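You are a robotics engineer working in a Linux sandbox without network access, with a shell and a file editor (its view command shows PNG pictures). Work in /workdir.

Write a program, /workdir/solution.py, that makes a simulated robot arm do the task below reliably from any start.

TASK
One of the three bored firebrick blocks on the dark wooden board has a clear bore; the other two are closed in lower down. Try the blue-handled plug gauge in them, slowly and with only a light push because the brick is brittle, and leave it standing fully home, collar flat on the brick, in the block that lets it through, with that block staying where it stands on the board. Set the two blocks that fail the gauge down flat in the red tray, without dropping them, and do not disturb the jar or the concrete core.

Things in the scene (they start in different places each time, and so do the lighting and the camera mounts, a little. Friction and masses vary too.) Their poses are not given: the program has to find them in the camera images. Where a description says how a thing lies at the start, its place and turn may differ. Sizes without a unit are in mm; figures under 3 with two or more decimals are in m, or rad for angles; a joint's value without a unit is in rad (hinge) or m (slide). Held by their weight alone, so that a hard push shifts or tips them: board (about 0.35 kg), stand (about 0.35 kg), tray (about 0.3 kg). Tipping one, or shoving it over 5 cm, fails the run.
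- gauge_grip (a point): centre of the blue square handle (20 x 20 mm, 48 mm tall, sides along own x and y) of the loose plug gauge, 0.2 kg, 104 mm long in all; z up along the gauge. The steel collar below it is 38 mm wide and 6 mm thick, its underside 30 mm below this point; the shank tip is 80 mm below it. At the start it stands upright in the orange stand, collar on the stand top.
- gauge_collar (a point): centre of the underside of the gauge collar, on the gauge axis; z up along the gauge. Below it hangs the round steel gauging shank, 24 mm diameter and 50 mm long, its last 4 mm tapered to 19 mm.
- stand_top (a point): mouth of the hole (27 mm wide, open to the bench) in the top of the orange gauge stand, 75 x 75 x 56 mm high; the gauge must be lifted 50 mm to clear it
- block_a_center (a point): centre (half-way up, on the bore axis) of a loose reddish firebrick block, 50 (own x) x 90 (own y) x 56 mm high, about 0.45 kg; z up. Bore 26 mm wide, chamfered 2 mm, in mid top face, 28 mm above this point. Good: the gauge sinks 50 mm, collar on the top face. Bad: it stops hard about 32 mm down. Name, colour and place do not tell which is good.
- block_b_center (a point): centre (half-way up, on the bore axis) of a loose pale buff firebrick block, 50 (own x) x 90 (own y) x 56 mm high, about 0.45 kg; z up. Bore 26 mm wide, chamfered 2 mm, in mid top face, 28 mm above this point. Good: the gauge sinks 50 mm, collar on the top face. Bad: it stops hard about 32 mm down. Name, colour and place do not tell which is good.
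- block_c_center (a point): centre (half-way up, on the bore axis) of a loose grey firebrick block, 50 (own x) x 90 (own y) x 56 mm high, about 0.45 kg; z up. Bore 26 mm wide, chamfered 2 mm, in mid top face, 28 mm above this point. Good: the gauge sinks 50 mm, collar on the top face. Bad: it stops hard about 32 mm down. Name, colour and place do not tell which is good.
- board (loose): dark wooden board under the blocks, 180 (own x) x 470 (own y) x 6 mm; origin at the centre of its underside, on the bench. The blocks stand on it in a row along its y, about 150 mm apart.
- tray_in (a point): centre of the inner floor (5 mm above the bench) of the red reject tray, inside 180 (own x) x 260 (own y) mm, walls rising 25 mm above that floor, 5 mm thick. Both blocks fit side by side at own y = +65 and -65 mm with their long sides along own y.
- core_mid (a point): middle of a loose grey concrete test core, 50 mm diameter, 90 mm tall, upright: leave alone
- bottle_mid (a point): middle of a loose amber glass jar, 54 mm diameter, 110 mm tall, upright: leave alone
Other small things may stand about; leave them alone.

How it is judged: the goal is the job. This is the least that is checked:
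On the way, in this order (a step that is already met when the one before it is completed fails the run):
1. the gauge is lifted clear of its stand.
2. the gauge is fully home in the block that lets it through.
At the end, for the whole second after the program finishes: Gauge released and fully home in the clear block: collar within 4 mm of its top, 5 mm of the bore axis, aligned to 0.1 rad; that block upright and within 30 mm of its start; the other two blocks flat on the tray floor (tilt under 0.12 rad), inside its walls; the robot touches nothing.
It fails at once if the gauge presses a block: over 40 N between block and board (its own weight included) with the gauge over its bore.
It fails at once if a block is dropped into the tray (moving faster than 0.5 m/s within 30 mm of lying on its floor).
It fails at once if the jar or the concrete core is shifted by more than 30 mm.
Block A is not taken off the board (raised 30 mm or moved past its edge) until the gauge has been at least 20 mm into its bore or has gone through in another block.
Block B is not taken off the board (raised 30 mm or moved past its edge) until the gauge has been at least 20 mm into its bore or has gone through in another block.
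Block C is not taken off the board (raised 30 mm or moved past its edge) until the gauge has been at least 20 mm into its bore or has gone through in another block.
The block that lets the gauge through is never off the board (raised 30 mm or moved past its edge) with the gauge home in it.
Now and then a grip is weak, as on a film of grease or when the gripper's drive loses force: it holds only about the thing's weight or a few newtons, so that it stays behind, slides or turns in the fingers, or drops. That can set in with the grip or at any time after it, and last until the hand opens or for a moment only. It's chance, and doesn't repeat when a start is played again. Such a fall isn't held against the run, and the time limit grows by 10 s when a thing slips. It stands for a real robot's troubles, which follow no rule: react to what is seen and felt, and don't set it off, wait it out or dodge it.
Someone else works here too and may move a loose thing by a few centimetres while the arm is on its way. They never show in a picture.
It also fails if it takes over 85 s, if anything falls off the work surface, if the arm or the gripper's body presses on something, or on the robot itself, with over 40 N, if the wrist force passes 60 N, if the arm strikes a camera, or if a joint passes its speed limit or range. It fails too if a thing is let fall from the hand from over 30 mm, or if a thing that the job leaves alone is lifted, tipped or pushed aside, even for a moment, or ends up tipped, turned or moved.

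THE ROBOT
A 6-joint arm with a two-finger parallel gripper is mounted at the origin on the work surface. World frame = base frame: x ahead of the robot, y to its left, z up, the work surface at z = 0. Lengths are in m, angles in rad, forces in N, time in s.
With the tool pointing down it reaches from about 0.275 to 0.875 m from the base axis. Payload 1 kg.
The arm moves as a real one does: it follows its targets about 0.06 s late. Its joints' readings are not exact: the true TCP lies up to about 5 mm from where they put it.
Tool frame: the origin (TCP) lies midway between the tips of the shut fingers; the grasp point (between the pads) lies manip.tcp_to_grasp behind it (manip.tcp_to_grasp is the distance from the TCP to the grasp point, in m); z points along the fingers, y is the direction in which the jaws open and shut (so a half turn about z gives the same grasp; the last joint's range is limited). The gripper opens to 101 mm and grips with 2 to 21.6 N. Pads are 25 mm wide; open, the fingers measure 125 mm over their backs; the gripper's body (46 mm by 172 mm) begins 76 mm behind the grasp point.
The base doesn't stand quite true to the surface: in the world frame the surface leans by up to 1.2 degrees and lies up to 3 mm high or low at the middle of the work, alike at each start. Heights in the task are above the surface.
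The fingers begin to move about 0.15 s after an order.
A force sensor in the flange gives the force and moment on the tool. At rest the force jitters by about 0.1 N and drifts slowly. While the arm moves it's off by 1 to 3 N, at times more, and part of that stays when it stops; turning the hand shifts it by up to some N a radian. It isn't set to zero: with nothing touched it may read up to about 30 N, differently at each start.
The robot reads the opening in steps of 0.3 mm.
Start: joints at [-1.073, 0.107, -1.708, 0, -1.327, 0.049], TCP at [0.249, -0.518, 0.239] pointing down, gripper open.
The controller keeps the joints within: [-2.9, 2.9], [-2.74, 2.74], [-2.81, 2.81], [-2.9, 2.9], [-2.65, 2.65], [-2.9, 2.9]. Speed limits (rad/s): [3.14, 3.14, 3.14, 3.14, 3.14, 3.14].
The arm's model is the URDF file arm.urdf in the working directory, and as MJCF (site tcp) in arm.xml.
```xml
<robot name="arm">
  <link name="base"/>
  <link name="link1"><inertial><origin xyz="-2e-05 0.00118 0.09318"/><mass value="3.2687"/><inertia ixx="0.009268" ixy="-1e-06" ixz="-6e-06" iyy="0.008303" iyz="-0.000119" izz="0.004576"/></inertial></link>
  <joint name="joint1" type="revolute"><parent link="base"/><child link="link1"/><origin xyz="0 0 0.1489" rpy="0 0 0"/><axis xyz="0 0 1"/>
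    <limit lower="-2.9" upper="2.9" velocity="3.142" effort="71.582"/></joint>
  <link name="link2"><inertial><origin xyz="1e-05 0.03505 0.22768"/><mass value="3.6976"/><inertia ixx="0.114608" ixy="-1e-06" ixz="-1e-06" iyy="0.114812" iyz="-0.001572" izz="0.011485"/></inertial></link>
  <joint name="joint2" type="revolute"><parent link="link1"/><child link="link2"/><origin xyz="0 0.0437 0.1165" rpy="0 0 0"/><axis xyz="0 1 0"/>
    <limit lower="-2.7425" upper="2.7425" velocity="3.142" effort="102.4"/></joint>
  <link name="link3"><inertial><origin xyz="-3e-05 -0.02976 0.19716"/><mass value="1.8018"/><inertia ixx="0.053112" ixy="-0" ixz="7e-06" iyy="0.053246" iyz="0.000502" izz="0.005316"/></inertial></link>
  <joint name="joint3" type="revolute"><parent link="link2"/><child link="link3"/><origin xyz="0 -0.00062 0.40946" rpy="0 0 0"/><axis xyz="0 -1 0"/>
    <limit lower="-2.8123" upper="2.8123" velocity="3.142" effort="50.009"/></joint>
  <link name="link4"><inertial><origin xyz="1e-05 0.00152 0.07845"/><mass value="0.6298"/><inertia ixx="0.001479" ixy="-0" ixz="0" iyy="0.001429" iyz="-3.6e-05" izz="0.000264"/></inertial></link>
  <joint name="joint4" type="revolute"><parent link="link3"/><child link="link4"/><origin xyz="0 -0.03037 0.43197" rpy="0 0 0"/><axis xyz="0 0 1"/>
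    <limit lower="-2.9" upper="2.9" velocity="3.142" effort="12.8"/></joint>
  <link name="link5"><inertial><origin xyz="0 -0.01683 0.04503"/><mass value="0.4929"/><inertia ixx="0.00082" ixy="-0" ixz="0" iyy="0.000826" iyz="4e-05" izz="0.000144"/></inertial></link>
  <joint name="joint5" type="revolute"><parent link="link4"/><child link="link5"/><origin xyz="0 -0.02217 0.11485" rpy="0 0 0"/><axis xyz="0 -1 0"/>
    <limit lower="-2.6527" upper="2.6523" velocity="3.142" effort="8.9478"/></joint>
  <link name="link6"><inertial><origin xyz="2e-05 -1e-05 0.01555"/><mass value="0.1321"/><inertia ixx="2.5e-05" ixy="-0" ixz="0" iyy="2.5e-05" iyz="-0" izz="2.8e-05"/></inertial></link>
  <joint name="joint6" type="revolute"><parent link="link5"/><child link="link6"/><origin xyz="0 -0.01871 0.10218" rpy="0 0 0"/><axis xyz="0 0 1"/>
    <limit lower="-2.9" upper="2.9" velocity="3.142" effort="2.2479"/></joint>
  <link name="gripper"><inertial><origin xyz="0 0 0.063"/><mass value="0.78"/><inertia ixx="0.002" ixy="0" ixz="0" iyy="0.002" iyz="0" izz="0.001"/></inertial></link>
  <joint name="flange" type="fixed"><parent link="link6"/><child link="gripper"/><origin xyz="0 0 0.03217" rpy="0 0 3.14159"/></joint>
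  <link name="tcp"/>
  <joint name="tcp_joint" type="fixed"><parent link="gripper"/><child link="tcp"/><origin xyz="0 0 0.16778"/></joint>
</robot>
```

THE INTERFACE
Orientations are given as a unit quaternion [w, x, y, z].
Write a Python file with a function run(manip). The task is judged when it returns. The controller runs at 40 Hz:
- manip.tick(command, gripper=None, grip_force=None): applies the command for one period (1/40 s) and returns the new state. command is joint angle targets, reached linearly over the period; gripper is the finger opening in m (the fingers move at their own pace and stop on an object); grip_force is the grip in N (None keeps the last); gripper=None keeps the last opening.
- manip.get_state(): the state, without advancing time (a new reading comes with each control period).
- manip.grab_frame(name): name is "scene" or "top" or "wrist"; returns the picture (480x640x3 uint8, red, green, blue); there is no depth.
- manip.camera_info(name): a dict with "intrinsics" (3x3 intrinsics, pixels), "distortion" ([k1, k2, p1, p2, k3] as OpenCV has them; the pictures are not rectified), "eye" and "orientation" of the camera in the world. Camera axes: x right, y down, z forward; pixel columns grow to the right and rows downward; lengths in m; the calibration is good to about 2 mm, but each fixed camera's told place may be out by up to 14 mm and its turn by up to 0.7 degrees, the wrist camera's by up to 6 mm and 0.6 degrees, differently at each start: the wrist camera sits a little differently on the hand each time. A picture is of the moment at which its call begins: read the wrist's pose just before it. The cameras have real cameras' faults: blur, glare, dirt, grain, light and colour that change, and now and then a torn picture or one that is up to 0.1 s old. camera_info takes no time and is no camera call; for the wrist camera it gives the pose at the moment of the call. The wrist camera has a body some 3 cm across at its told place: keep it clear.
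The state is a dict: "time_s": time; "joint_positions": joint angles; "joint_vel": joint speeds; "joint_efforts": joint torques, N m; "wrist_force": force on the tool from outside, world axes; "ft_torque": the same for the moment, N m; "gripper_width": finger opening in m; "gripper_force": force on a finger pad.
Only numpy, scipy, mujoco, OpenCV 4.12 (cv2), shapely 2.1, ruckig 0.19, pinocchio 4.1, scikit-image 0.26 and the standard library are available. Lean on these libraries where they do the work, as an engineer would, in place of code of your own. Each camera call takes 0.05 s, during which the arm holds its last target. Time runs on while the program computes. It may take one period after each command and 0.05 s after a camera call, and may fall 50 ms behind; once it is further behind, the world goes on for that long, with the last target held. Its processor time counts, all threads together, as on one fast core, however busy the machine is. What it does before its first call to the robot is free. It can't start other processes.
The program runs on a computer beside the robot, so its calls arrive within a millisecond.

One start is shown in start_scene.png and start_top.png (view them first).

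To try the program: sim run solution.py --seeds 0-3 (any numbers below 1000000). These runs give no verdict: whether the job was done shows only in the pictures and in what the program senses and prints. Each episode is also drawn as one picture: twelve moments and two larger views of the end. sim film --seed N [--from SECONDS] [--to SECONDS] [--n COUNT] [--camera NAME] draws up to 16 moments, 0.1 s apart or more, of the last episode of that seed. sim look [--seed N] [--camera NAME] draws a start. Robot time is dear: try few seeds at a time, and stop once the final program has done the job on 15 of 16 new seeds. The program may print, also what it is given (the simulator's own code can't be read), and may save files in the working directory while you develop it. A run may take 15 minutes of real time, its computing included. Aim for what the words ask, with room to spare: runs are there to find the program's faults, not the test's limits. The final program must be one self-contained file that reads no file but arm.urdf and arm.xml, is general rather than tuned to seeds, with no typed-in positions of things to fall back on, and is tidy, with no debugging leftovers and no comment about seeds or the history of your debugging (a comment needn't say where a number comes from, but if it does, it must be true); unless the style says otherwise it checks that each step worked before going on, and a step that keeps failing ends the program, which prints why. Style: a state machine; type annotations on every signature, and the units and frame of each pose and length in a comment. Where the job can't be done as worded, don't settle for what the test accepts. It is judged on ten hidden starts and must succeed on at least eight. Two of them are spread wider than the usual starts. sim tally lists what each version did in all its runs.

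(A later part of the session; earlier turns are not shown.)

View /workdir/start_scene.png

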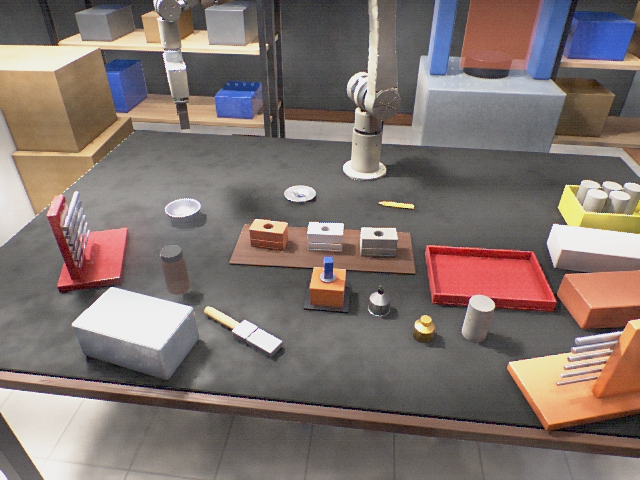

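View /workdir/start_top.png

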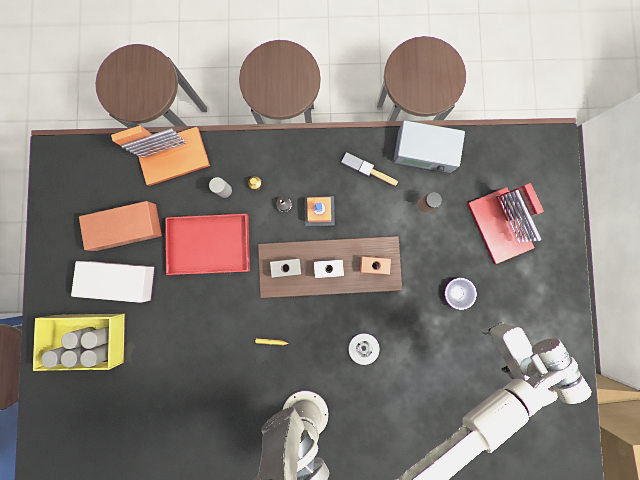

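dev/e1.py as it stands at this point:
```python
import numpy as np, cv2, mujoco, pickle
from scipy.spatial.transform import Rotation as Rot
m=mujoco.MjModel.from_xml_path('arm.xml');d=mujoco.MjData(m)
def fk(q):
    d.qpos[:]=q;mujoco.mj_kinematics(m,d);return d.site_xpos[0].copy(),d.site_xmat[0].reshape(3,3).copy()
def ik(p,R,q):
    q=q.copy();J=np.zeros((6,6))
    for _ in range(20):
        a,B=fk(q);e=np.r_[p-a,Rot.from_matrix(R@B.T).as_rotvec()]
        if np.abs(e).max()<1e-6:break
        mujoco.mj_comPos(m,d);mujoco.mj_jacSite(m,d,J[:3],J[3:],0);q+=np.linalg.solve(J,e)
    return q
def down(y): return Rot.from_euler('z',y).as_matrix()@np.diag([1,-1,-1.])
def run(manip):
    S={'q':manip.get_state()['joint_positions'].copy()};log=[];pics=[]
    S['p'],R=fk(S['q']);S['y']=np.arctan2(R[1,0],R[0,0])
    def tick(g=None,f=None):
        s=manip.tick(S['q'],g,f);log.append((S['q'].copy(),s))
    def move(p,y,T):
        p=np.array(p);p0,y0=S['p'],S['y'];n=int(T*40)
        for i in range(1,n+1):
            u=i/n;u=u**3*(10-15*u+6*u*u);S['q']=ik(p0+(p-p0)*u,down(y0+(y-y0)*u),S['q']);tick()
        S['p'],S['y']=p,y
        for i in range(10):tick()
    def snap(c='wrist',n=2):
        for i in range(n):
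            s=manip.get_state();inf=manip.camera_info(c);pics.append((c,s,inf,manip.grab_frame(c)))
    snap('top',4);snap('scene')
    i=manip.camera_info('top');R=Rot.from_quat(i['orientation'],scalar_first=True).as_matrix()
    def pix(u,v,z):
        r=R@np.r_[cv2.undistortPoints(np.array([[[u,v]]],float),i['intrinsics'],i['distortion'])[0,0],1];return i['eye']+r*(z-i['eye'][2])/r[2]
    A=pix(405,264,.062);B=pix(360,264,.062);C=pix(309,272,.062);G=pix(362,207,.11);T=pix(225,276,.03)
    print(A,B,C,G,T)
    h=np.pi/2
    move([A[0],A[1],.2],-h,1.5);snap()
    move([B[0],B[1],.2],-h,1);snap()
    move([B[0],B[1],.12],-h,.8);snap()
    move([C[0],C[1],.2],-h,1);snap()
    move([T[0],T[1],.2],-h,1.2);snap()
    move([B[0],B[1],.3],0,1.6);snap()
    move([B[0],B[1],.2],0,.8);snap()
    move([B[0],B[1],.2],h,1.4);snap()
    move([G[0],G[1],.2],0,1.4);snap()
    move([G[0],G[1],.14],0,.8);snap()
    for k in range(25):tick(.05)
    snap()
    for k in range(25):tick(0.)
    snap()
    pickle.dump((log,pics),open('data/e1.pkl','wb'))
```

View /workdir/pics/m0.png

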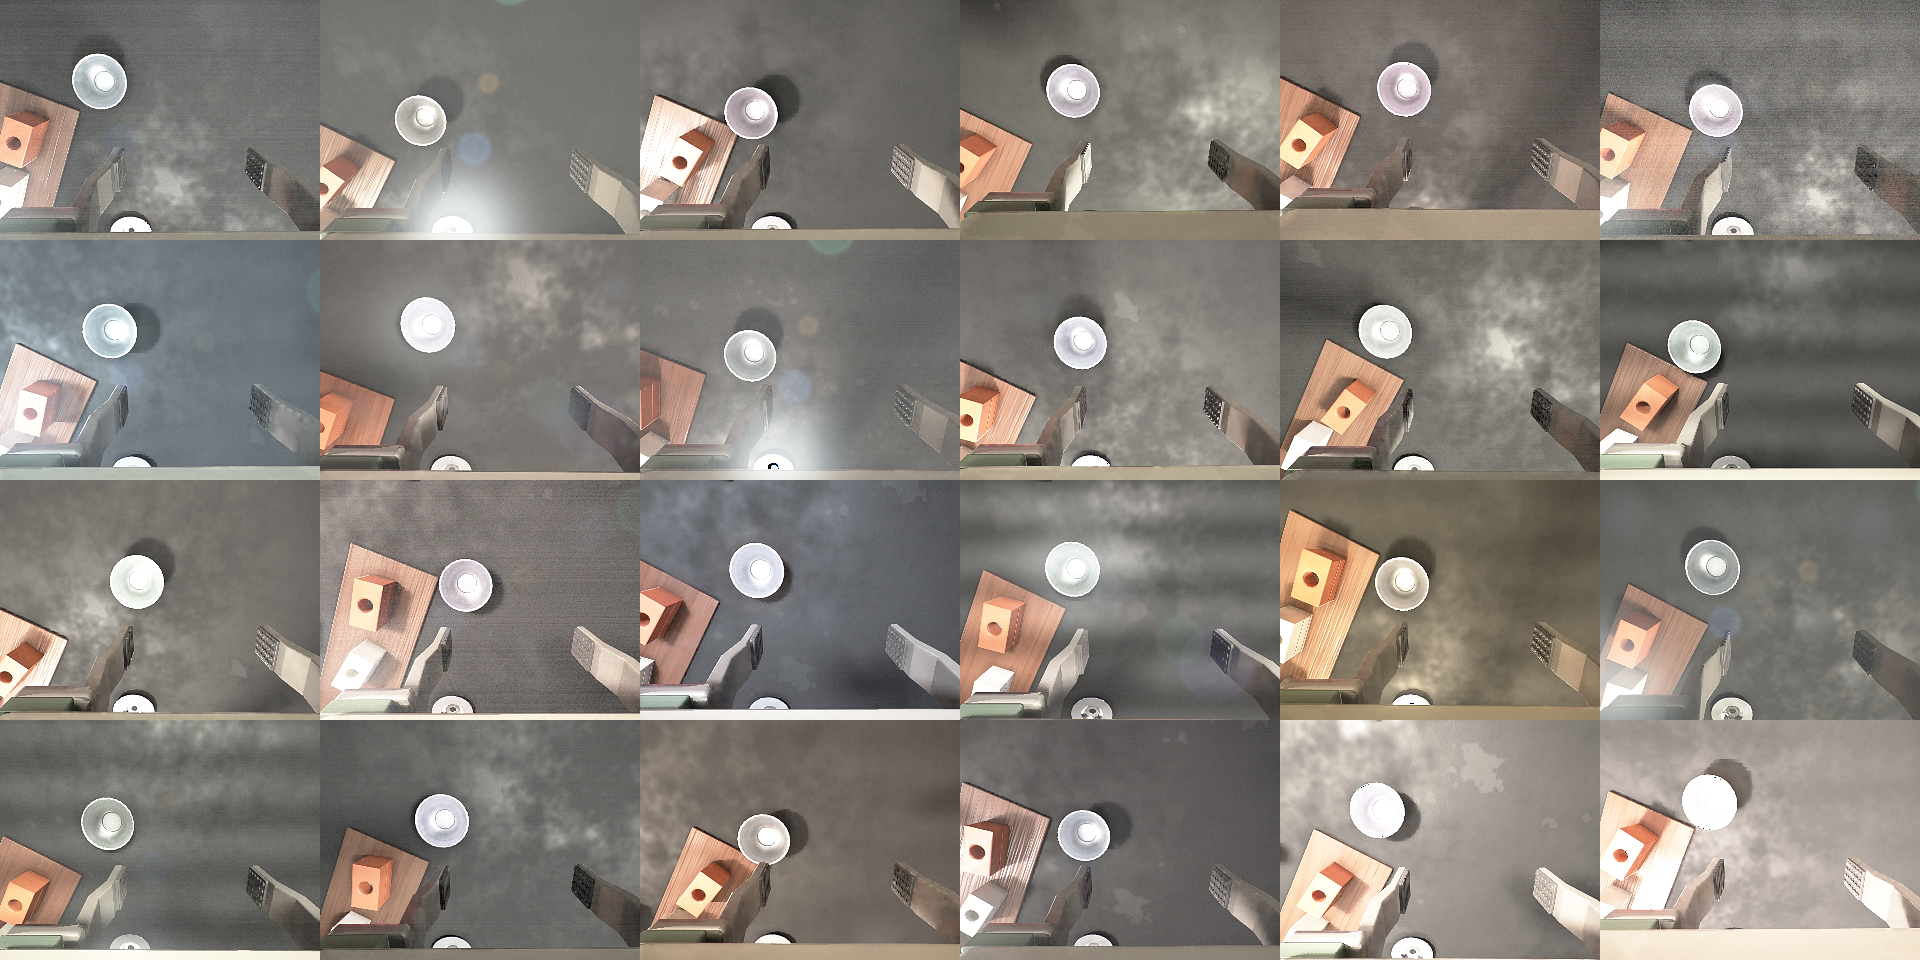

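```bash
cd /workdir; cat > dev/p1.py <<'E'
"""Plug-gauge three firebrick blocks, leave the gauge in the clear one and tray the other two.

Units are m, rad, N and s. A pose is a 4x4 matrix; unless a comment says otherwise it is given in
the world (robot base) frame. Tool frame: origin at the TCP, z along the fingers, y along the jaws.
"""
from __future__ import annotations

from dataclasses import dataclass, field
from enum import Enum, auto
from typing import Any, Callable, Sequence

import cv2
import mujoco
import numpy as np
from scipy.optimize import least_squares
from scipy.spatial.transform import Rotation
from shapely.geometry import LineString, Point

cv2.setNumThreads(1)

Array = np.ndarray
Vector = Sequence[float] | np.ndarray

# Sizes of the things, m.
BLOCK_SIZE = (0.050, 0.090, 0.056)  # own x, y, z
BLOCK_HEIGHT = BLOCK_SIZE[2]
BORE_RADIUS = 0.013
BOARD_SIZE = (0.180, 0.470, 0.006)  # own x, y, z
TRAY_SIZE = (0.190, 0.270, 0.030)  # own x, y, z, over the walls
TRAY_WALL = 0.005  # thickness of the walls and of the floor
TRAY_SLOT = 0.065  # a block's place along the tray's own y, to either side
STAND_SIZE = (0.075, 0.075, 0.056)  # own x, y, z
SHANK_LENGTH, SHANK_RADIUS, TAPER_LENGTH = 0.050, 0.012, 0.004
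COLLAR_HEIGHT, COLLAR_RADIUS = 0.006, 0.019
HANDLE_WIDTH, HANDLE_HEIGHT = 0.020, 0.048
GAUGE_TOP = COLLAR_HEIGHT + HANDLE_HEIGHT  # above the collar's underside


# ---------------------------------------------------------------------------------------------
# Poses
# ---------------------------------------------------------------------------------------------

def pose(position: Vector = (0, 0, 0), turn: Vector = (0, 0, 0)) -> Array:
    """Pose from a position (m) and a rotation vector (rad), both in the parent frame."""
    result = np.eye(4)
    result[:3, :3] = cv2.Rodrigues(np.array(turn, float))[0]
    result[:3, 3] = position
    return result


def shift(x: float = 0.0, y: float = 0.0, z: float = 0.0, yaw: float = 0.0) -> Array:
    """Pose from an offset (m) and a turn about z (rad), in the parent frame."""
    return pose((x, y, z), (0, 0, yaw))


def inverse(frame: Array) -> Array:
    return np.linalg.inv(frame)


def apply(frame: Array, points: Vector) -> Array:
    """Carry points (m) from a frame into its parent."""
    return np.asarray(points) @ frame[:3, :3].T + frame[:3, 3]


def yaw_of(frame: Array) -> float:
    """Heading (rad) of a frame's x axis about its parent's z."""
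    return float(np.arctan2(frame[1, 0], frame[0, 0]))


def turn_of(frame: Array) -> Array:
    """Rotation vector (rad) of a frame in its parent."""
    return Rotation.from_matrix(frame[:3, :3]).as_rotvec()


def wrap(angle: float, period: float = 2 * np.pi) -> float:
    return (angle + period / 2) % period - period / 2


def unit(vectors: Array) -> Array:
    return vectors / (np.linalg.norm(vectors, axis=-1, keepdims=True) + 1e-12)


# ---------------------------------------------------------------------------------------------
# Shapes: edges to look for, and solids that hide edges. Lengths in m, in the thing's own frame.
# ---------------------------------------------------------------------------------------------

def line(start: Vector, end: Vector, step: float) -> Array:
    """Edge samples, one row each: point (m) and unit tangent."""
    span = np.subtract(end, start)
    count = max(2, round(np.linalg.norm(span) / step))
    share = (np.arange(count)[:, None] + 0.75) / (count + 0.5)
    return np.hstack([start + share * span, np.tile(unit(span), (count, 1))])


def corners(width: float, length: float, z: float) -> Array:
    return np.array([(i * width / 2, j * length / 2, z) for i, j in ((1, 1), (-1, 1), (-1, -1), (1, -1))])


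def rectangle(width: float, length: float, z: float, step: float) -> Array:
    ring = corners(width, length, z)
    return np.vstack([line(ring[i - 1], ring[i], step) for i in range(4)])


def circle(radius: float, z: float, count: int) -> Array:
    angle = np.linspace(0, 2 * np.pi, count, endpoint=False)
    cos, sin, zero = np.cos(angle), np.sin(angle), np.zeros(count)
    return np.column_stack([radius * cos, radius * sin, zero + z, -sin, cos, zero])


def box_edges(width: float, length: float, low: float, high: float, step: float) -> Array:
    uprights = [line(a, b, 2 * step) for a, b in zip(corners(width, length, low), corners(width, length, high))]
    return np.vstack([rectangle(width, length, high, step), rectangle(width, length, low, 2 * step), *uprights])


def box_solid(low: Vector, high: Vector) -> Array:
    """A convex solid, one row per face: outward normal and offset (m)."""
    return np.column_stack([np.vstack([np.eye(3), -np.eye(3)]), np.r_[high, np.negative(low)]])


def centred_solid(width: float, length: float, low: float, high: float) -> Array:
    return box_solid((-width / 2, -length / 2, low), (width / 2, length / 2, high))


def round_solid(radius: float, low: float, high: float) -> Array:
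    sides = np.column_stack([circle(1.0, 0.0, 20)[:, :3], np.full(20, radius)])
    return np.vstack([sides, (0, 0, 1, high), (0, 0, -1, -low)])


def hidden_by(solids: Sequence[Array], eye: Array, points: Array) -> Array:
    """Which points have a solid between them and the eye (all in one frame, m)."""
    hidden = np.zeros(len(points), bool)
    for solid in solids:
        room = solid[:, 3] - 0.0004 - solid[:, :3] @ eye
        rate = (points - eye) @ solid[:, :3].T
        crossing = room / np.where(np.abs(rate) < 1e-9, 1e-9, rate)
        enter = np.where(rate < 0, crossing, 0.0).max(axis=1)
        leave = np.where(rate >= 0, crossing, 1.0).min(axis=1)
        hidden |= enter < np.minimum(leave, 1.0)
    return hidden


def hand_solids(opening: float) -> list[Array]:
    """Generous bounds of the fingers and the gripper's body, tool frame; opening in m."""
    solids = [centred_solid(0.062, 0.190, -0.120, -0.068)]
    for half_x, inner, outer, back, front in ((0.014, -0.002, 0.016, -0.04, 0.004), (0.018, 0.0, 0.034, -0.09, -0.025)):
        near, far = opening / 2 + inner, opening / 2 + outer
        solids += [box_solid((-half_x, near, back), (half_x, far, front)),
                   box_solid((-half_x, -far, back), (half_x, -near, front))]
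    return solids


@dataclass
class Shape:
    edges: Array
    solids: list[Array] = field(default_factory=list)
    shank: bool = False  # whether the outline of the gauge's shank belongs to it

    def visible_edges(self, eye: Array) -> Array:
        """Edge samples that face an eye at the given point (m, own frame)."""
        edges = self.edges
        if self.shank:
            side = SHANK_RADIUS * unit(np.array([-eye[1], eye[0], 0.0]))
            end = np.array([0, 0, TAPER_LENGTH - SHANK_LENGTH])
            edges = np.vstack([edges, line(side, side + end, 0.002), line(-side, end - side, 0.002)])
        return edges[~hidden_by(self.solids, eye, edges[:, :3])]


@dataclass
class Template:
    """What a thing shows from above: edges and colour spots lying near one level (own z, m)."""
    level: float
    edges: Array
    period: float  # rad of yaw after which it looks the same
    colours: dict[str, Array] = field(default_factory=dict)


# Own frames: block, board, stand and tray at the middle of the underside; gauge under its collar.
BLOCK = Shape(np.vstack([box_edges(*BLOCK_SIZE[:2], 0, BLOCK_HEIGHT, 0.003),
                         circle(BORE_RADIUS + 0.0005, BLOCK_HEIGHT - 0.001, 16)]),
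              [centred_solid(*BLOCK_SIZE[:2], 0, BLOCK_HEIGHT - 0.0012)])
BOARD = Shape(rectangle(*BOARD_SIZE, 0.010))
TRAY = Shape(np.vstack([rectangle(*TRAY_SIZE, 0.008)]))
GAUGE_SOLIDS = [centred_solid(HANDLE_WIDTH, HANDLE_WIDTH, COLLAR_HEIGHT, GAUGE_TOP),
                round_solid(COLLAR_RADIUS, 0, COLLAR_HEIGHT), round_solid(SHANK_RADIUS, TAPER_LENGTH - SHANK_LENGTH, 0)]
GAUGE_HEAD = Shape(np.vstack([box_edges(HANDLE_WIDTH, HANDLE_WIDTH, COLLAR_HEIGHT, GAUGE_TOP, 0.002),
                              circle(COLLAR_RADIUS, COLLAR_HEIGHT, 48)]), GAUGE_SOLIDS)
GAUGE = Shape(np.vstack([GAUGE_HEAD.edges, circle(COLLAR_RADIUS, 0, 32),
                         circle(SHANK_RADIUS, TAPER_LENGTH - SHANK_LENGTH, 32)]), GAUGE_SOLIDS, shank=True)
STAND = Shape(rectangle(*STAND_SIZE, 0.003), [centred_solid(0.03, 0.03, STAND_SIZE[2], STAND_SIZE[2] + GAUGE_TOP)])

BOARD_TOP = Template(BOARD_SIZE[2], rectangle(*BOARD_SIZE, 0.022), np.pi,
                     {"warm": rectangle(0.15, 0.44, BOARD_SIZE[2], 0.08)})
TRAY_TOP = Template(TRAY_SIZE[2], rectangle(*TRAY_SIZE, 0.018), np.pi,
                    {"red": rectangle(0.182, 0.262, TRAY_SIZE[2], 0.04)})
BLOCK_TOP = Template(BLOCK_HEIGHT, np.vstack([rectangle(*BLOCK_SIZE, 0.007), circle(BORE_RADIUS, BLOCK_HEIGHT, 16)]),
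                     np.pi, {"dark": circle(0.005, BLOCK_HEIGHT, 4)})
STAND_TOP = Template(STAND_SIZE[2], rectangle(*STAND_SIZE, 0.007), np.pi / 2,
                     {"warm": rectangle(0.058, 0.058, STAND_SIZE[2], 0.015),
                      "blue": circle(0.004, STAND_SIZE[2] + GAUGE_TOP, 4)})
HANDLE_TOP = Template(GAUGE_TOP, np.vstack([rectangle(HANDLE_WIDTH, HANDLE_WIDTH, GAUGE_TOP, 0.003),
                                            circle(COLLAR_RADIUS, COLLAR_HEIGHT, 16)]),
                      np.pi / 2, {"blue": circle(0.006, GAUGE_TOP, 8)})


# ---------------------------------------------------------------------------------------------
# Vision
# ---------------------------------------------------------------------------------------------

# How far a fit may leave its guess: sigmas along (m) and about (rad) the thing's own axes.
ON_SURFACE = np.array([0.02, 0.02, 0.0003, 0.001, 0.001, 0.2])
NEAR_SURFACE = np.array([0.02, 0.02, 0.006, 0.015, 0.015, 0.2])
ANY_HEIGHT = np.array([0.02, 0.02, 0.02, 0.004, 0.004, 0.2])


@dataclass
class Fit:
    pose: Array
    support: float  # share of the expected edges that were seen
    points: Array  # the matched model points, m, own frame
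    pixels: Array  # where each was seen
    normals: Array  # the edge's normal there, in the picture


@dataclass
class View:
    """An undistorted picture with the pose of its camera and, for the wrist camera, of the tool."""
    image: Array
    intrinsics: Array
    camera: Array
    tool: Array | None = None
    screens: list[Array] = field(default_factory=list)  # solids in the way, tool frame

    def project(self, points: Array) -> Array:
        """Pixels of points given in the camera frame (m)."""
        return points[:, :2] / points[:, 2:] * self.intrinsics.diagonal()[:2] + self.intrinsics[:2, 2]

    def sample(self, pixels: Array) -> Array:
        return cv2.remap(self.image, pixels.astype(np.float32), None, cv2.INTER_LINEAR, borderMode=cv2.BORDER_REPLICATE)

    def match_edges(self, shape: Shape, guess: Array, reach: int) -> Fit:
        """For each visible model edge, the picture's likeliest edge within `reach` pixels across it."""
        edges = shape.visible_edges(apply(inverse(guess), self.camera[:3, 3]))
        if self.tool is not None:
            to_tool = inverse(self.tool)
            edges = edges[~hidden_by(self.screens, apply(to_tool, self.camera[:3, 3]), apply(to_tool @ guess, edges[:, :3]))]
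        in_camera = inverse(self.camera) @ guess
        pixels = self.project(apply(in_camera, edges[:, :3]))
        along = unit(self.project(apply(in_camera, edges[:, :3] + 0.001 * edges[:, 3:])) - pixels)
        inside = np.all((pixels > 6) & (pixels < np.array(self.image.shape[1::-1]) - 6), axis=1)
        edges, pixels, along = edges[inside], pixels[inside], along[inside]
        across = along[:, ::-1] * (1, -1)
        if len(edges) < 20:
            return Fit(guess, 0.0, edges[:0, :3], pixels[:0], across[:0])
        steps = np.arange(-reach - 2, reach + 3)
        grid = pixels[:, None] + steps[:, None] * across[:, None]
        ahead, middle, behind = (self.sample(grid + k * along[:, None]) for k in (2, 0, -2))
        profile = (ahead + middle + behind) / 3
        slope = np.linalg.norm(profile[:, 2:] - profile[:, :-2], axis=2) / 2
        drift = np.linalg.norm(ahead - behind, axis=2)[:, 2:-2] / 4
        left, centre, right = slope[:, :-2], slope[:, 1:-1], slope[:, 2:]
        is_edge = (centre >= left) & (centre > right) & (centre > 2.5) & (centre > 2 * drift)
        merit = is_edge * np.sqrt(centre) * np.exp(-0.5 * (steps[2:-2] / (0.8 * reach)) ** 2)
        rows = np.flatnonzero(is_edge.any(axis=1))
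        best = merit[rows].argmax(axis=1)
        a, b, c = left[rows, best], centre[rows, best], right[rows, best]
        offset = best - reach + 0.5 * (a - c) / (a - 2 * b + c)
        return Fit(guess, float(np.sum(np.abs(offset) < 1.3) / len(edges)), edges[rows, :3],
                   pixels[rows] + offset[:, None] * across[rows], across[rows])

    def misfit(self, fit: Fit, in_camera: Array) -> Array:
        """Distances (pixels) of the matched edges from the model at a pose in the camera frame."""
        return np.sum((self.project(apply(in_camera, fit.points)) - fit.pixels) * fit.normals, axis=1)

    def refine(self, shape: Shape, guess: Array, sigma: Array, reaches: Sequence[int] = (6, 4, 3, 2)) -> Fit:
        """Pull a shape's pose onto the picture's edges by robust Gauss-Newton steps."""
        guess_in_camera = inverse(self.camera) @ guess
        change = np.zeros(6)
        for reach in reaches:
            fit = self.match_edges(shape, guess @ pose(change[:3], change[3:]), reach)
            if len(fit.points) < 12:
                return fit
            errors = [self.misfit(fit, guess_in_camera @ pose(c[:3], c[3:]))
                      for c in change + np.vstack([np.zeros(6), 1e-5 * np.eye(6)])]
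            jacobian = (np.array(errors[1:]) - errors[0]).T / 1e-5
            step = np.zeros(6)
            for _ in range(4):
                weight = 0.3 / (1 + ((errors[0] + jacobian @ step) / (0.35 * reach)) ** 2)
                step = -np.linalg.solve((jacobian.T * weight) @ jacobian + np.diag(sigma ** -2),
                                        jacobian.T @ (weight * errors[0]) + change / sigma ** 2)
            change += step
        return self.match_edges(shape, guess @ pose(change[:3], change[3:]), 2)

    def search(self, template: Template, around: Array, extent: tuple[float, float], cell: float,
               yaw_range: float = np.pi, count: int = 1, apart: float = 0.006) -> list[tuple[float, Array]]:
        """Best (score, pose) matches within `extent` (m, x and y) and `yaw_range` (rad) of a pose.

        The picture is laid flat on the template's level with cells of side `cell` (m); matches are
        at least `apart` (m) from one another.
        """
        plane = around @ shift(z=template.level)
        eye = apply(inverse(plane), self.camera[:3, 3])
        radius = np.linalg.norm(template.edges[:, :2], axis=1).max()
        stride = min(0.14, 1.8 * cell / radius)
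        limit = min(yaw_range, template.period / 2)
        yaws = np.linspace(-limit, limit, 2 * int(limit / stride + 0.5) + 1)

        def cells(samples: Array, yaw: float) -> Array:
            points = apply(shift(z=-template.level, yaw=yaw), samples[:, :3])
            flat = eye[:2] + (points[:, :2] - eye[:2]) * eye[2] / (eye[2] - points[:, 2:])
            return np.rint(flat / cell).astype(int)

        layouts = []
        for yaw in yaws:
            heading = np.arctan2(template.edges[:, 4], template.edges[:, 3]) + yaw
            layout = [(int(k), at, 1 / len(heading)) for k, at in
                      zip(np.rint(heading / np.pi * 8) % 8, cells(template.edges, yaw))]
            for colour, spots in template.colours.items():
                layout += [(colour, at, 0.35 / len(spots)) for at in cells(spots, yaw)]
            layouts.append(layout)
        margin = int(max(np.abs([at for _, at, _ in layout]).max() for layout in layouts)) + 2
        half = np.ceil(np.array(extent) / cell).astype(int)
        origin = -(half + margin) * cell
        to_camera = (inverse(self.camera) @ plane @ shift(*origin))[:3, [0, 1, 3]] * (cell, cell, 1)
        flat = cv2.warpPerspective(self.image, self.intrinsics @ to_camera, tuple(2 * (half + margin) + 1),
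                                   flags=cv2.INTER_LINEAR | cv2.WARP_INVERSE_MAP, borderMode=cv2.BORDER_REPLICATE)
        maps = feature_maps(flat, cell, list(template.colours))
        columns, rows = 2 * half + 1
        scores = np.zeros((len(yaws), rows, columns), np.float32)
        for score, layout in zip(scores, layouts):
            for key, (x, y), weight in layout:
                cv2.scaleAdd(maps[key][margin + y:margin + y + rows, margin + x:margin + x + columns], weight, score, score)
        best = scores.max(axis=0) / (1 + 0.35 * len(template.colours))
        matches = []
        for _ in range(count):
            _, value, _, (x, y) = cv2.minMaxLoc(best)
            matches.append((value, around @ shift(*((x, y) - half) * cell, yaw=yaws[scores[:, y, x].argmax()])))
            cv2.circle(best, (x, y), int(apart / cell), -1.0, -1)
        return matches


def feature_maps(flat: Array, cell: float, colours: list[str]) -> dict[int | str, Array]:
    """Per-cell evidence, 0 to 1, for an edge along each of eight headings and for the named colours."""
    dx, dy = (cv2.Sobel(flat, cv2.CV_32F, i, 1 - i, scale=1 / 8) for i in (1, 0))
    xx, xy, yy = (cv2.transform(a * b, np.ones((1, 3), np.float32)) for a, b in ((dx, dx), (dx, dy), (dy, dy)))
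    across = [np.sqrt(np.abs(xx * float(np.sin(a) ** 2) - xy * float(np.sin(2 * a)) + yy * float(np.cos(a) ** 2)))
              for a in np.arange(8) * np.pi / 8]
    maps: dict[int | str, Array] = {}
    for k in range(8):
        strength = np.maximum(across[k] - 1.5 * across[(k + 4) % 8], 0)
        maps[k] = cv2.GaussianBlur(strength / (strength + 8), (3, 3), 0.7)
    red, green, blue = cv2.split(flat)
    for colour in colours:
        if colour == "dark":
            side = int(0.04 / cell) | 1
            excess = cv2.morphologyEx(green, cv2.MORPH_BLACKHAT, np.ones((side, side), np.uint8)) / 2
        else:
            excess = {"red": red - green - np.abs(green - blue), "warm": red - blue, "blue": blue - red}[colour]
        excess = np.maximum(excess - 4, 0)
        maps[colour] = excess / (excess + 15)
    return maps


def calibrate(sightings: list[tuple[View, str, Fit]], heights: dict[str, float],
              mount: Array, surface: Array) -> tuple[Array, Array, dict[str, Array], float]:
    """Adjust the wrist camera's mount (pose in the tool frame) and the work surface's pose to
    sightings of things whose undersides lie at known heights (m) above that surface.

    Returns the mount, the surface, the things' poses and the worst sighting's median misfit (pixels).
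    """
    starts = {name: inverse(surface) @ fit.pose for _, name, fit in sightings}
    starts = {name: shift(at[0, 3], at[1, 3], heights[name], yaw_of(at)) for name, at in starts.items()}
    sigma = np.r_[[0.004] * 3, [0.007] * 3, 0.003, 0.015, 0.015, np.tile((0.05, 0.05, 0.5), len(starts))]
    to_tools = [inverse(view.tool) for view, _, _ in sightings]

    def unpack(x: Array) -> tuple[Array, Array, dict[str, Array]]:
        x = x * sigma
        plane = surface @ pose((0, 0, x[6]), (x[7], x[8], 0))
        things = {name: plane @ start @ shift(dx, dy, 0, turn)
                  for (name, start), (dx, dy, turn) in zip(starts.items(), x[9:].reshape(-1, 3))}
        return mount @ pose(x[:3], x[3:6]), plane, things

    def misfits(x: Array) -> list[Array]:
        camera, _, things = unpack(x)
        to_camera = inverse(camera)
        return [view.misfit(fit, to_camera @ to_tool @ things[name])
                for (view, name, fit), to_tool in zip(sightings, to_tools)]

    def residuals(x: Array) -> Array:
        errors = np.concatenate(misfits(x))
        return np.r_[0.4 * errors / (1 + errors ** 2) ** 0.25, x]

    best = least_squares(residuals, np.zeros(len(sigma)), method="lm", ftol=1e-4, xtol=1e-4).x
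    return *unpack(best), max(float(np.median(np.abs(errors))) for errors in misfits(best))
E
cat > dev/t1.py <<'E'
import sys,pickle,time;sys.path.insert(0,'dev')
from p1 import *
log,pics=pickle.load(open('data/e1.pkl','rb'))
def mk(img,i,tool=None):
    T=np.eye(4);T[:3,:3]=Rotation.from_quat(i['orientation'],scalar_first=True).as_matrix();T[:3,3]=i['eye']
    im=cv2.undistort(img,i['intrinsics'],i['distortion']).astype(np.float32)
    return View(cv2.GaussianBlur(im,(5,5),.7),i['intrinsics'],T,tool)
def draw(im,v,edges,P,c=(0,255,0),s=1):
    for u in v.project(apply(inverse(v.camera)@P,edges[:,:3])): cv2.circle(im,tuple(np.rint((u+.5)*s-.5).astype(int)),0 if s==1 else 1,c,-1)
def survey(v):
    W=shift(.55,0)
    sb,b=v.search(BOARD_TOP,W,(.3,.55),.005)[0]
    fb=v.refine(BOARD,b,NEAR_SURFACE,(4,3,2));b=fb.pose
    bl=v.search(BLOCK_TOP,b@shift(z=.006),(.08,.22),.003,count=4,apart=.07)
    t=v.search(TRAY_TOP,W,(.3,.65),.005,count=2,apart=.15)
    s=v.search(STAND_TOP,W,(.33,.6),.004,count=2,apart=.08)
    return (sb,b,fb.support),bl,t,s
if __name__=='__main__':
  out=[]
  for k in range(1,61):
    v=mk(cv2.imread(f'data/top/{k}.png')[:,:,::-1].copy(),pics[0][2])
    t0=time.process_time();b,bl,t,s=survey(v)
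    print(k,'%.2fs board %.2f %.2f'%(time.process_time()-t0,b[0],b[2]),*[np.round([x[0] for x in l],2) for l in (bl,t,s)])
    im=v.image.astype(np.uint8)[:,:,::-1].copy()
    draw(im,v,BOARD.edges,b[1]);draw(im,v,TRAY.edges,t[0][1]);draw(im,v,STAND.edges,s[0][1])
    for x in bl[:3]:draw(im,v,rectangle(*BLOCK_SIZE,.005),x[1],(255,0,0))
    out.append(im[160:340,150:470])
  cv2.imwrite('pics/m0.png',np.vstack([np.hstack(out[6*k:6*k+6]) for k in range(10)]))
E
python3 dev/t1.py
```

View /workdir/pics/m0.png

```text
1 0.12s board 0.68 1.00 [0.82 0.79 0.75 0.32] [0.81 0.4 ] [0.77 0.47]
2 0.10s board 0.68 0.99 [0.85 0.83 0.76 0.29] [0.81 0.46] [0.81 0.45]
3 0.10s board 0.70 0.99 [0.84 0.82 0.73 0.32] [0.83 0.4 ] [0.8  0.45]
4 0.11s board 0.73 1.00 [0.82 0.81 0.76 0.29] [0.83 0.47] [0.79 0.47]
5 0.10s board 0.67 1.00 [0.81 0.79 0.76 0.36] [0.75 0.41] [0.77 0.46]
6 0.11s board 0.70 1.00 [0.82 0.79 0.77 0.33] [0.8  0.43] [0.78 0.45]
7 0.11s board 0.67 1.00 [0.86 0.84 0.77 0.24] [0.8  0.45] [0.79 0.47]
8 0.11s board 0.74 1.00 [0.84 0.82 0.8  0.37] [0.8  0.49] [0.81 0.52]
9 0.11s board 0.65 0.98 [0.78 0.72 0.71 0.35] [0.65 0.4 ] [0.73 0.41]
10 0.11s board 0.71 1.00 [0.83 0.83 0.76 0.32] [0.82 0.46] [0.79 0.46]
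11 0.11s board 0.50 1.00 [0.69 0.59 0.5  0.26] [0.72 0.36] [0.7  0.39]
12 0.11s board 0.72 1.00 [0.85 0.84 0.78 0.31] [0.79 0.47] [0.8  0.48]
13 0.11s board 0.62 1.00 [0.84 0.78 0.7  0.32] [0.78 0.39] [0.81 0.48]
14 0.11s board 0.64 1.00 [0.83 0.82 0.77 0.27] [0.79 0.45] [0.74 0.46]
15 0.11s board 0.64 0.99 [0.84 0.82 0.8  0.31] [0.76 0.48] [0.76 0.49]
16 0.11s board 0.70 1.00 [0.85 0.81 0.75 0.37] [0.8  0.42] [0.79 0.46]
17 0.11s board 0.74 1.00 [0.83 0.79 0.71 0.36] [0.82 0.45] [0.77 0.45]
18 0.11s board 0.71 1.00 [0.78 0.75 0.74 0.33] [0.77 0.4 ] [0.77 0.43]
19 0.11s board 0.68 1.00 [0.83 0.8  0.79 0.33] [0.79 0.52] [0.78 0.45]
20 0.11s board 0.60 0.99 [0.84 0.82 0.78 0.29] [0.74 0.48] [0.82 0.5 ]
21 0.11s board 0.73 1.00 [0.84 0.84 0.75 0.32] [0.79 0.44] [0.77 0.47]
22 0.10s board 0.61 1.00 [0.82 0.76 0.7  0.23] [0.81 0.43] [0.77 0.46]
23 0.11s board 0.66 0.99 [0.85 0.81 0.78 0.27] [0.81 0.48] [0.78 0.47]
24 0.11s board 0.71 0.99 [0.84 0.83 0.71 0.32] [0.82 0.45] [0.78 0.47]
25 0.11s board 0.56 1.00 [0.84 0.84 0.76 0.28] [0.8  0.44] [0.73 0.48]
26 0.11s board 0.58 0.99 [0.85 0.81 0.77 0.25] [0.81 0.43] [0.81 0.44]
27 0.11s board 0.68 1.00 [0.84 0.8  0.75 0.26] [0.83 0.47] [0.83 0.48]
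28 0.14s board 0.68 1.00 [0.84 0.8  0.77 0.28] [0.81 0.44] [0.79 0.47]
29 0.11s board 0.71 0.97 [0.82 0.82 0.73 0.31] [0.84 0.44] [0.8  0.46]
30 0.11s board 0.74 1.00 [0.84 0.78 0.75 0.32] [0.79 0.45] [0.8  0.47]
31 0.11s board 0.63 0.98 [0.83 0.79 0.78 0.3 ] [0.74 0.48] [0.79 0.45]
32 0.11s board 0.63 1.00 [0.82 0.79 0.68 0.29] [0.78 0.39] [0.78 0.46]
33 0.11s board 0.75 1.00 [0.83 0.82 0.75 0.28] [0.8  0.47] [0.76 0.46]
34 0.11s board 0.68 1.00 [0.86 0.82 0.75 0.31] [0.8  0.49] [0.82 0.5 ]
35 0.11s board 0.68 1.00 [0.84 0.8  0.78 0.27] [0.82 0.46] [0.77 0.45]
36 0.11s board 0.70 1.00 [0.83 0.83 0.74 0.23] [0.76 0.42] [0.81 0.48]
37 0.11s board 0.73 1.00 [0.82 0.8  0.74 0.39] [0.67 0.47] [0.75 0.47]
38 0.11s board 0.72 1.00 [0.82 0.79 0.79 0.27] [0.78 0.47] [0.82 0.47]
39 0.11s board 0.53 1.00 [0.8  0.79 0.64 0.33] [0.82 0.48] [0.79 0.5 ]
40 0.11s board 0.71 1.00 [0.86 0.81 0.75 0.34] [0.83 0.4 ] [0.78 0.47]
41 0.11s board 0.64 1.00 [0.81 0.75 0.74 0.28] [0.77 0.46] [0.71 0.45]
42 0.11s board 0.66 1.00 [0.84 0.83 0.76 0.28] [0.78 0.4 ] [0.71 0.45]
43 0.11s board 0.71 1.00 [0.82 0.82 0.75 0.27] [0.8  0.48] [0.8  0.45]
44 0.11s board 0.65 1.00 [0.82 0.81 0.77 0.29] [0.77 0.39] [0.81 0.44]
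45 0.11s board 0.76 1.00 [0.79 0.78 0.78 0.37] [0.8  0.44] [0.69 0.46]
46 0.11s board 0.68 1.00 [0.84 0.79 0.78 0.32] [0.83 0.45] [0.81 0.46]
47 0.11s board 0.66 1.00 [0.84 0.8  0.72 0.28] [0.77 0.4 ] [0.79 0.45]
48 0.11s board 0.71 1.00 [0.82 0.81 0.73 0.3 ] [0.8  0.43] [0.75 0.47]
49 0.11s board 0.70 0.98 [0.86 0.84 0.76 0.28] [0.83 0.44] [0.82 0.46]
50 0.10s board 0.67 1.00 [0.85 0.82 0.76 0.32] [0.76 0.5 ] [0.77 0.46]
51 0.11s board 0.73 1.00 [0.84 0.82 0.76 0.32] [0.8  0.44] [0.78 0.46]
52 0.10s board 0.72 0.99 [0.83 0.82 0.73 0.34] [0.81 0.47] [0.76 0.46]
53 0.11s board 0.71 0.99 [0.83 0.82 0.77 0.35] [0.8  0.43] [0.79 0.46]
54 0.11s board 0.75 1.00 [0.82 0.82 0.78 0.32] [0.8  0.46] [0.78 0.46]
55 0.10s board 0.69 1.00 [0.84 0.79 0.78 0.33] [0.82 0.42] [0.78 0.46]
56 0.10s board 0.73 0.99 [0.77 0.71 0.71 0.29] [0.77 0.43] [0.63 0.45]
57 0.11s board 0.74 1.00 [0.82 0.82 0.76 0.29] [0.75 0.39] [0.79 0.46]
58 0.10s board 0.75 1.00 [0.81 0.79 0.75 0.28] [0.83 0.4 ] [0.77 0.45]
59 0.11s board 0.61 1.00 [0.85 0.77 0.72 0.28] [0.77 0.4 ] [0.8  0.45]
60 0.10s board 0.67 1.00 [0.83 0.8  0.73 0.39] [0.81 0.45] [0.79 0.47]
```

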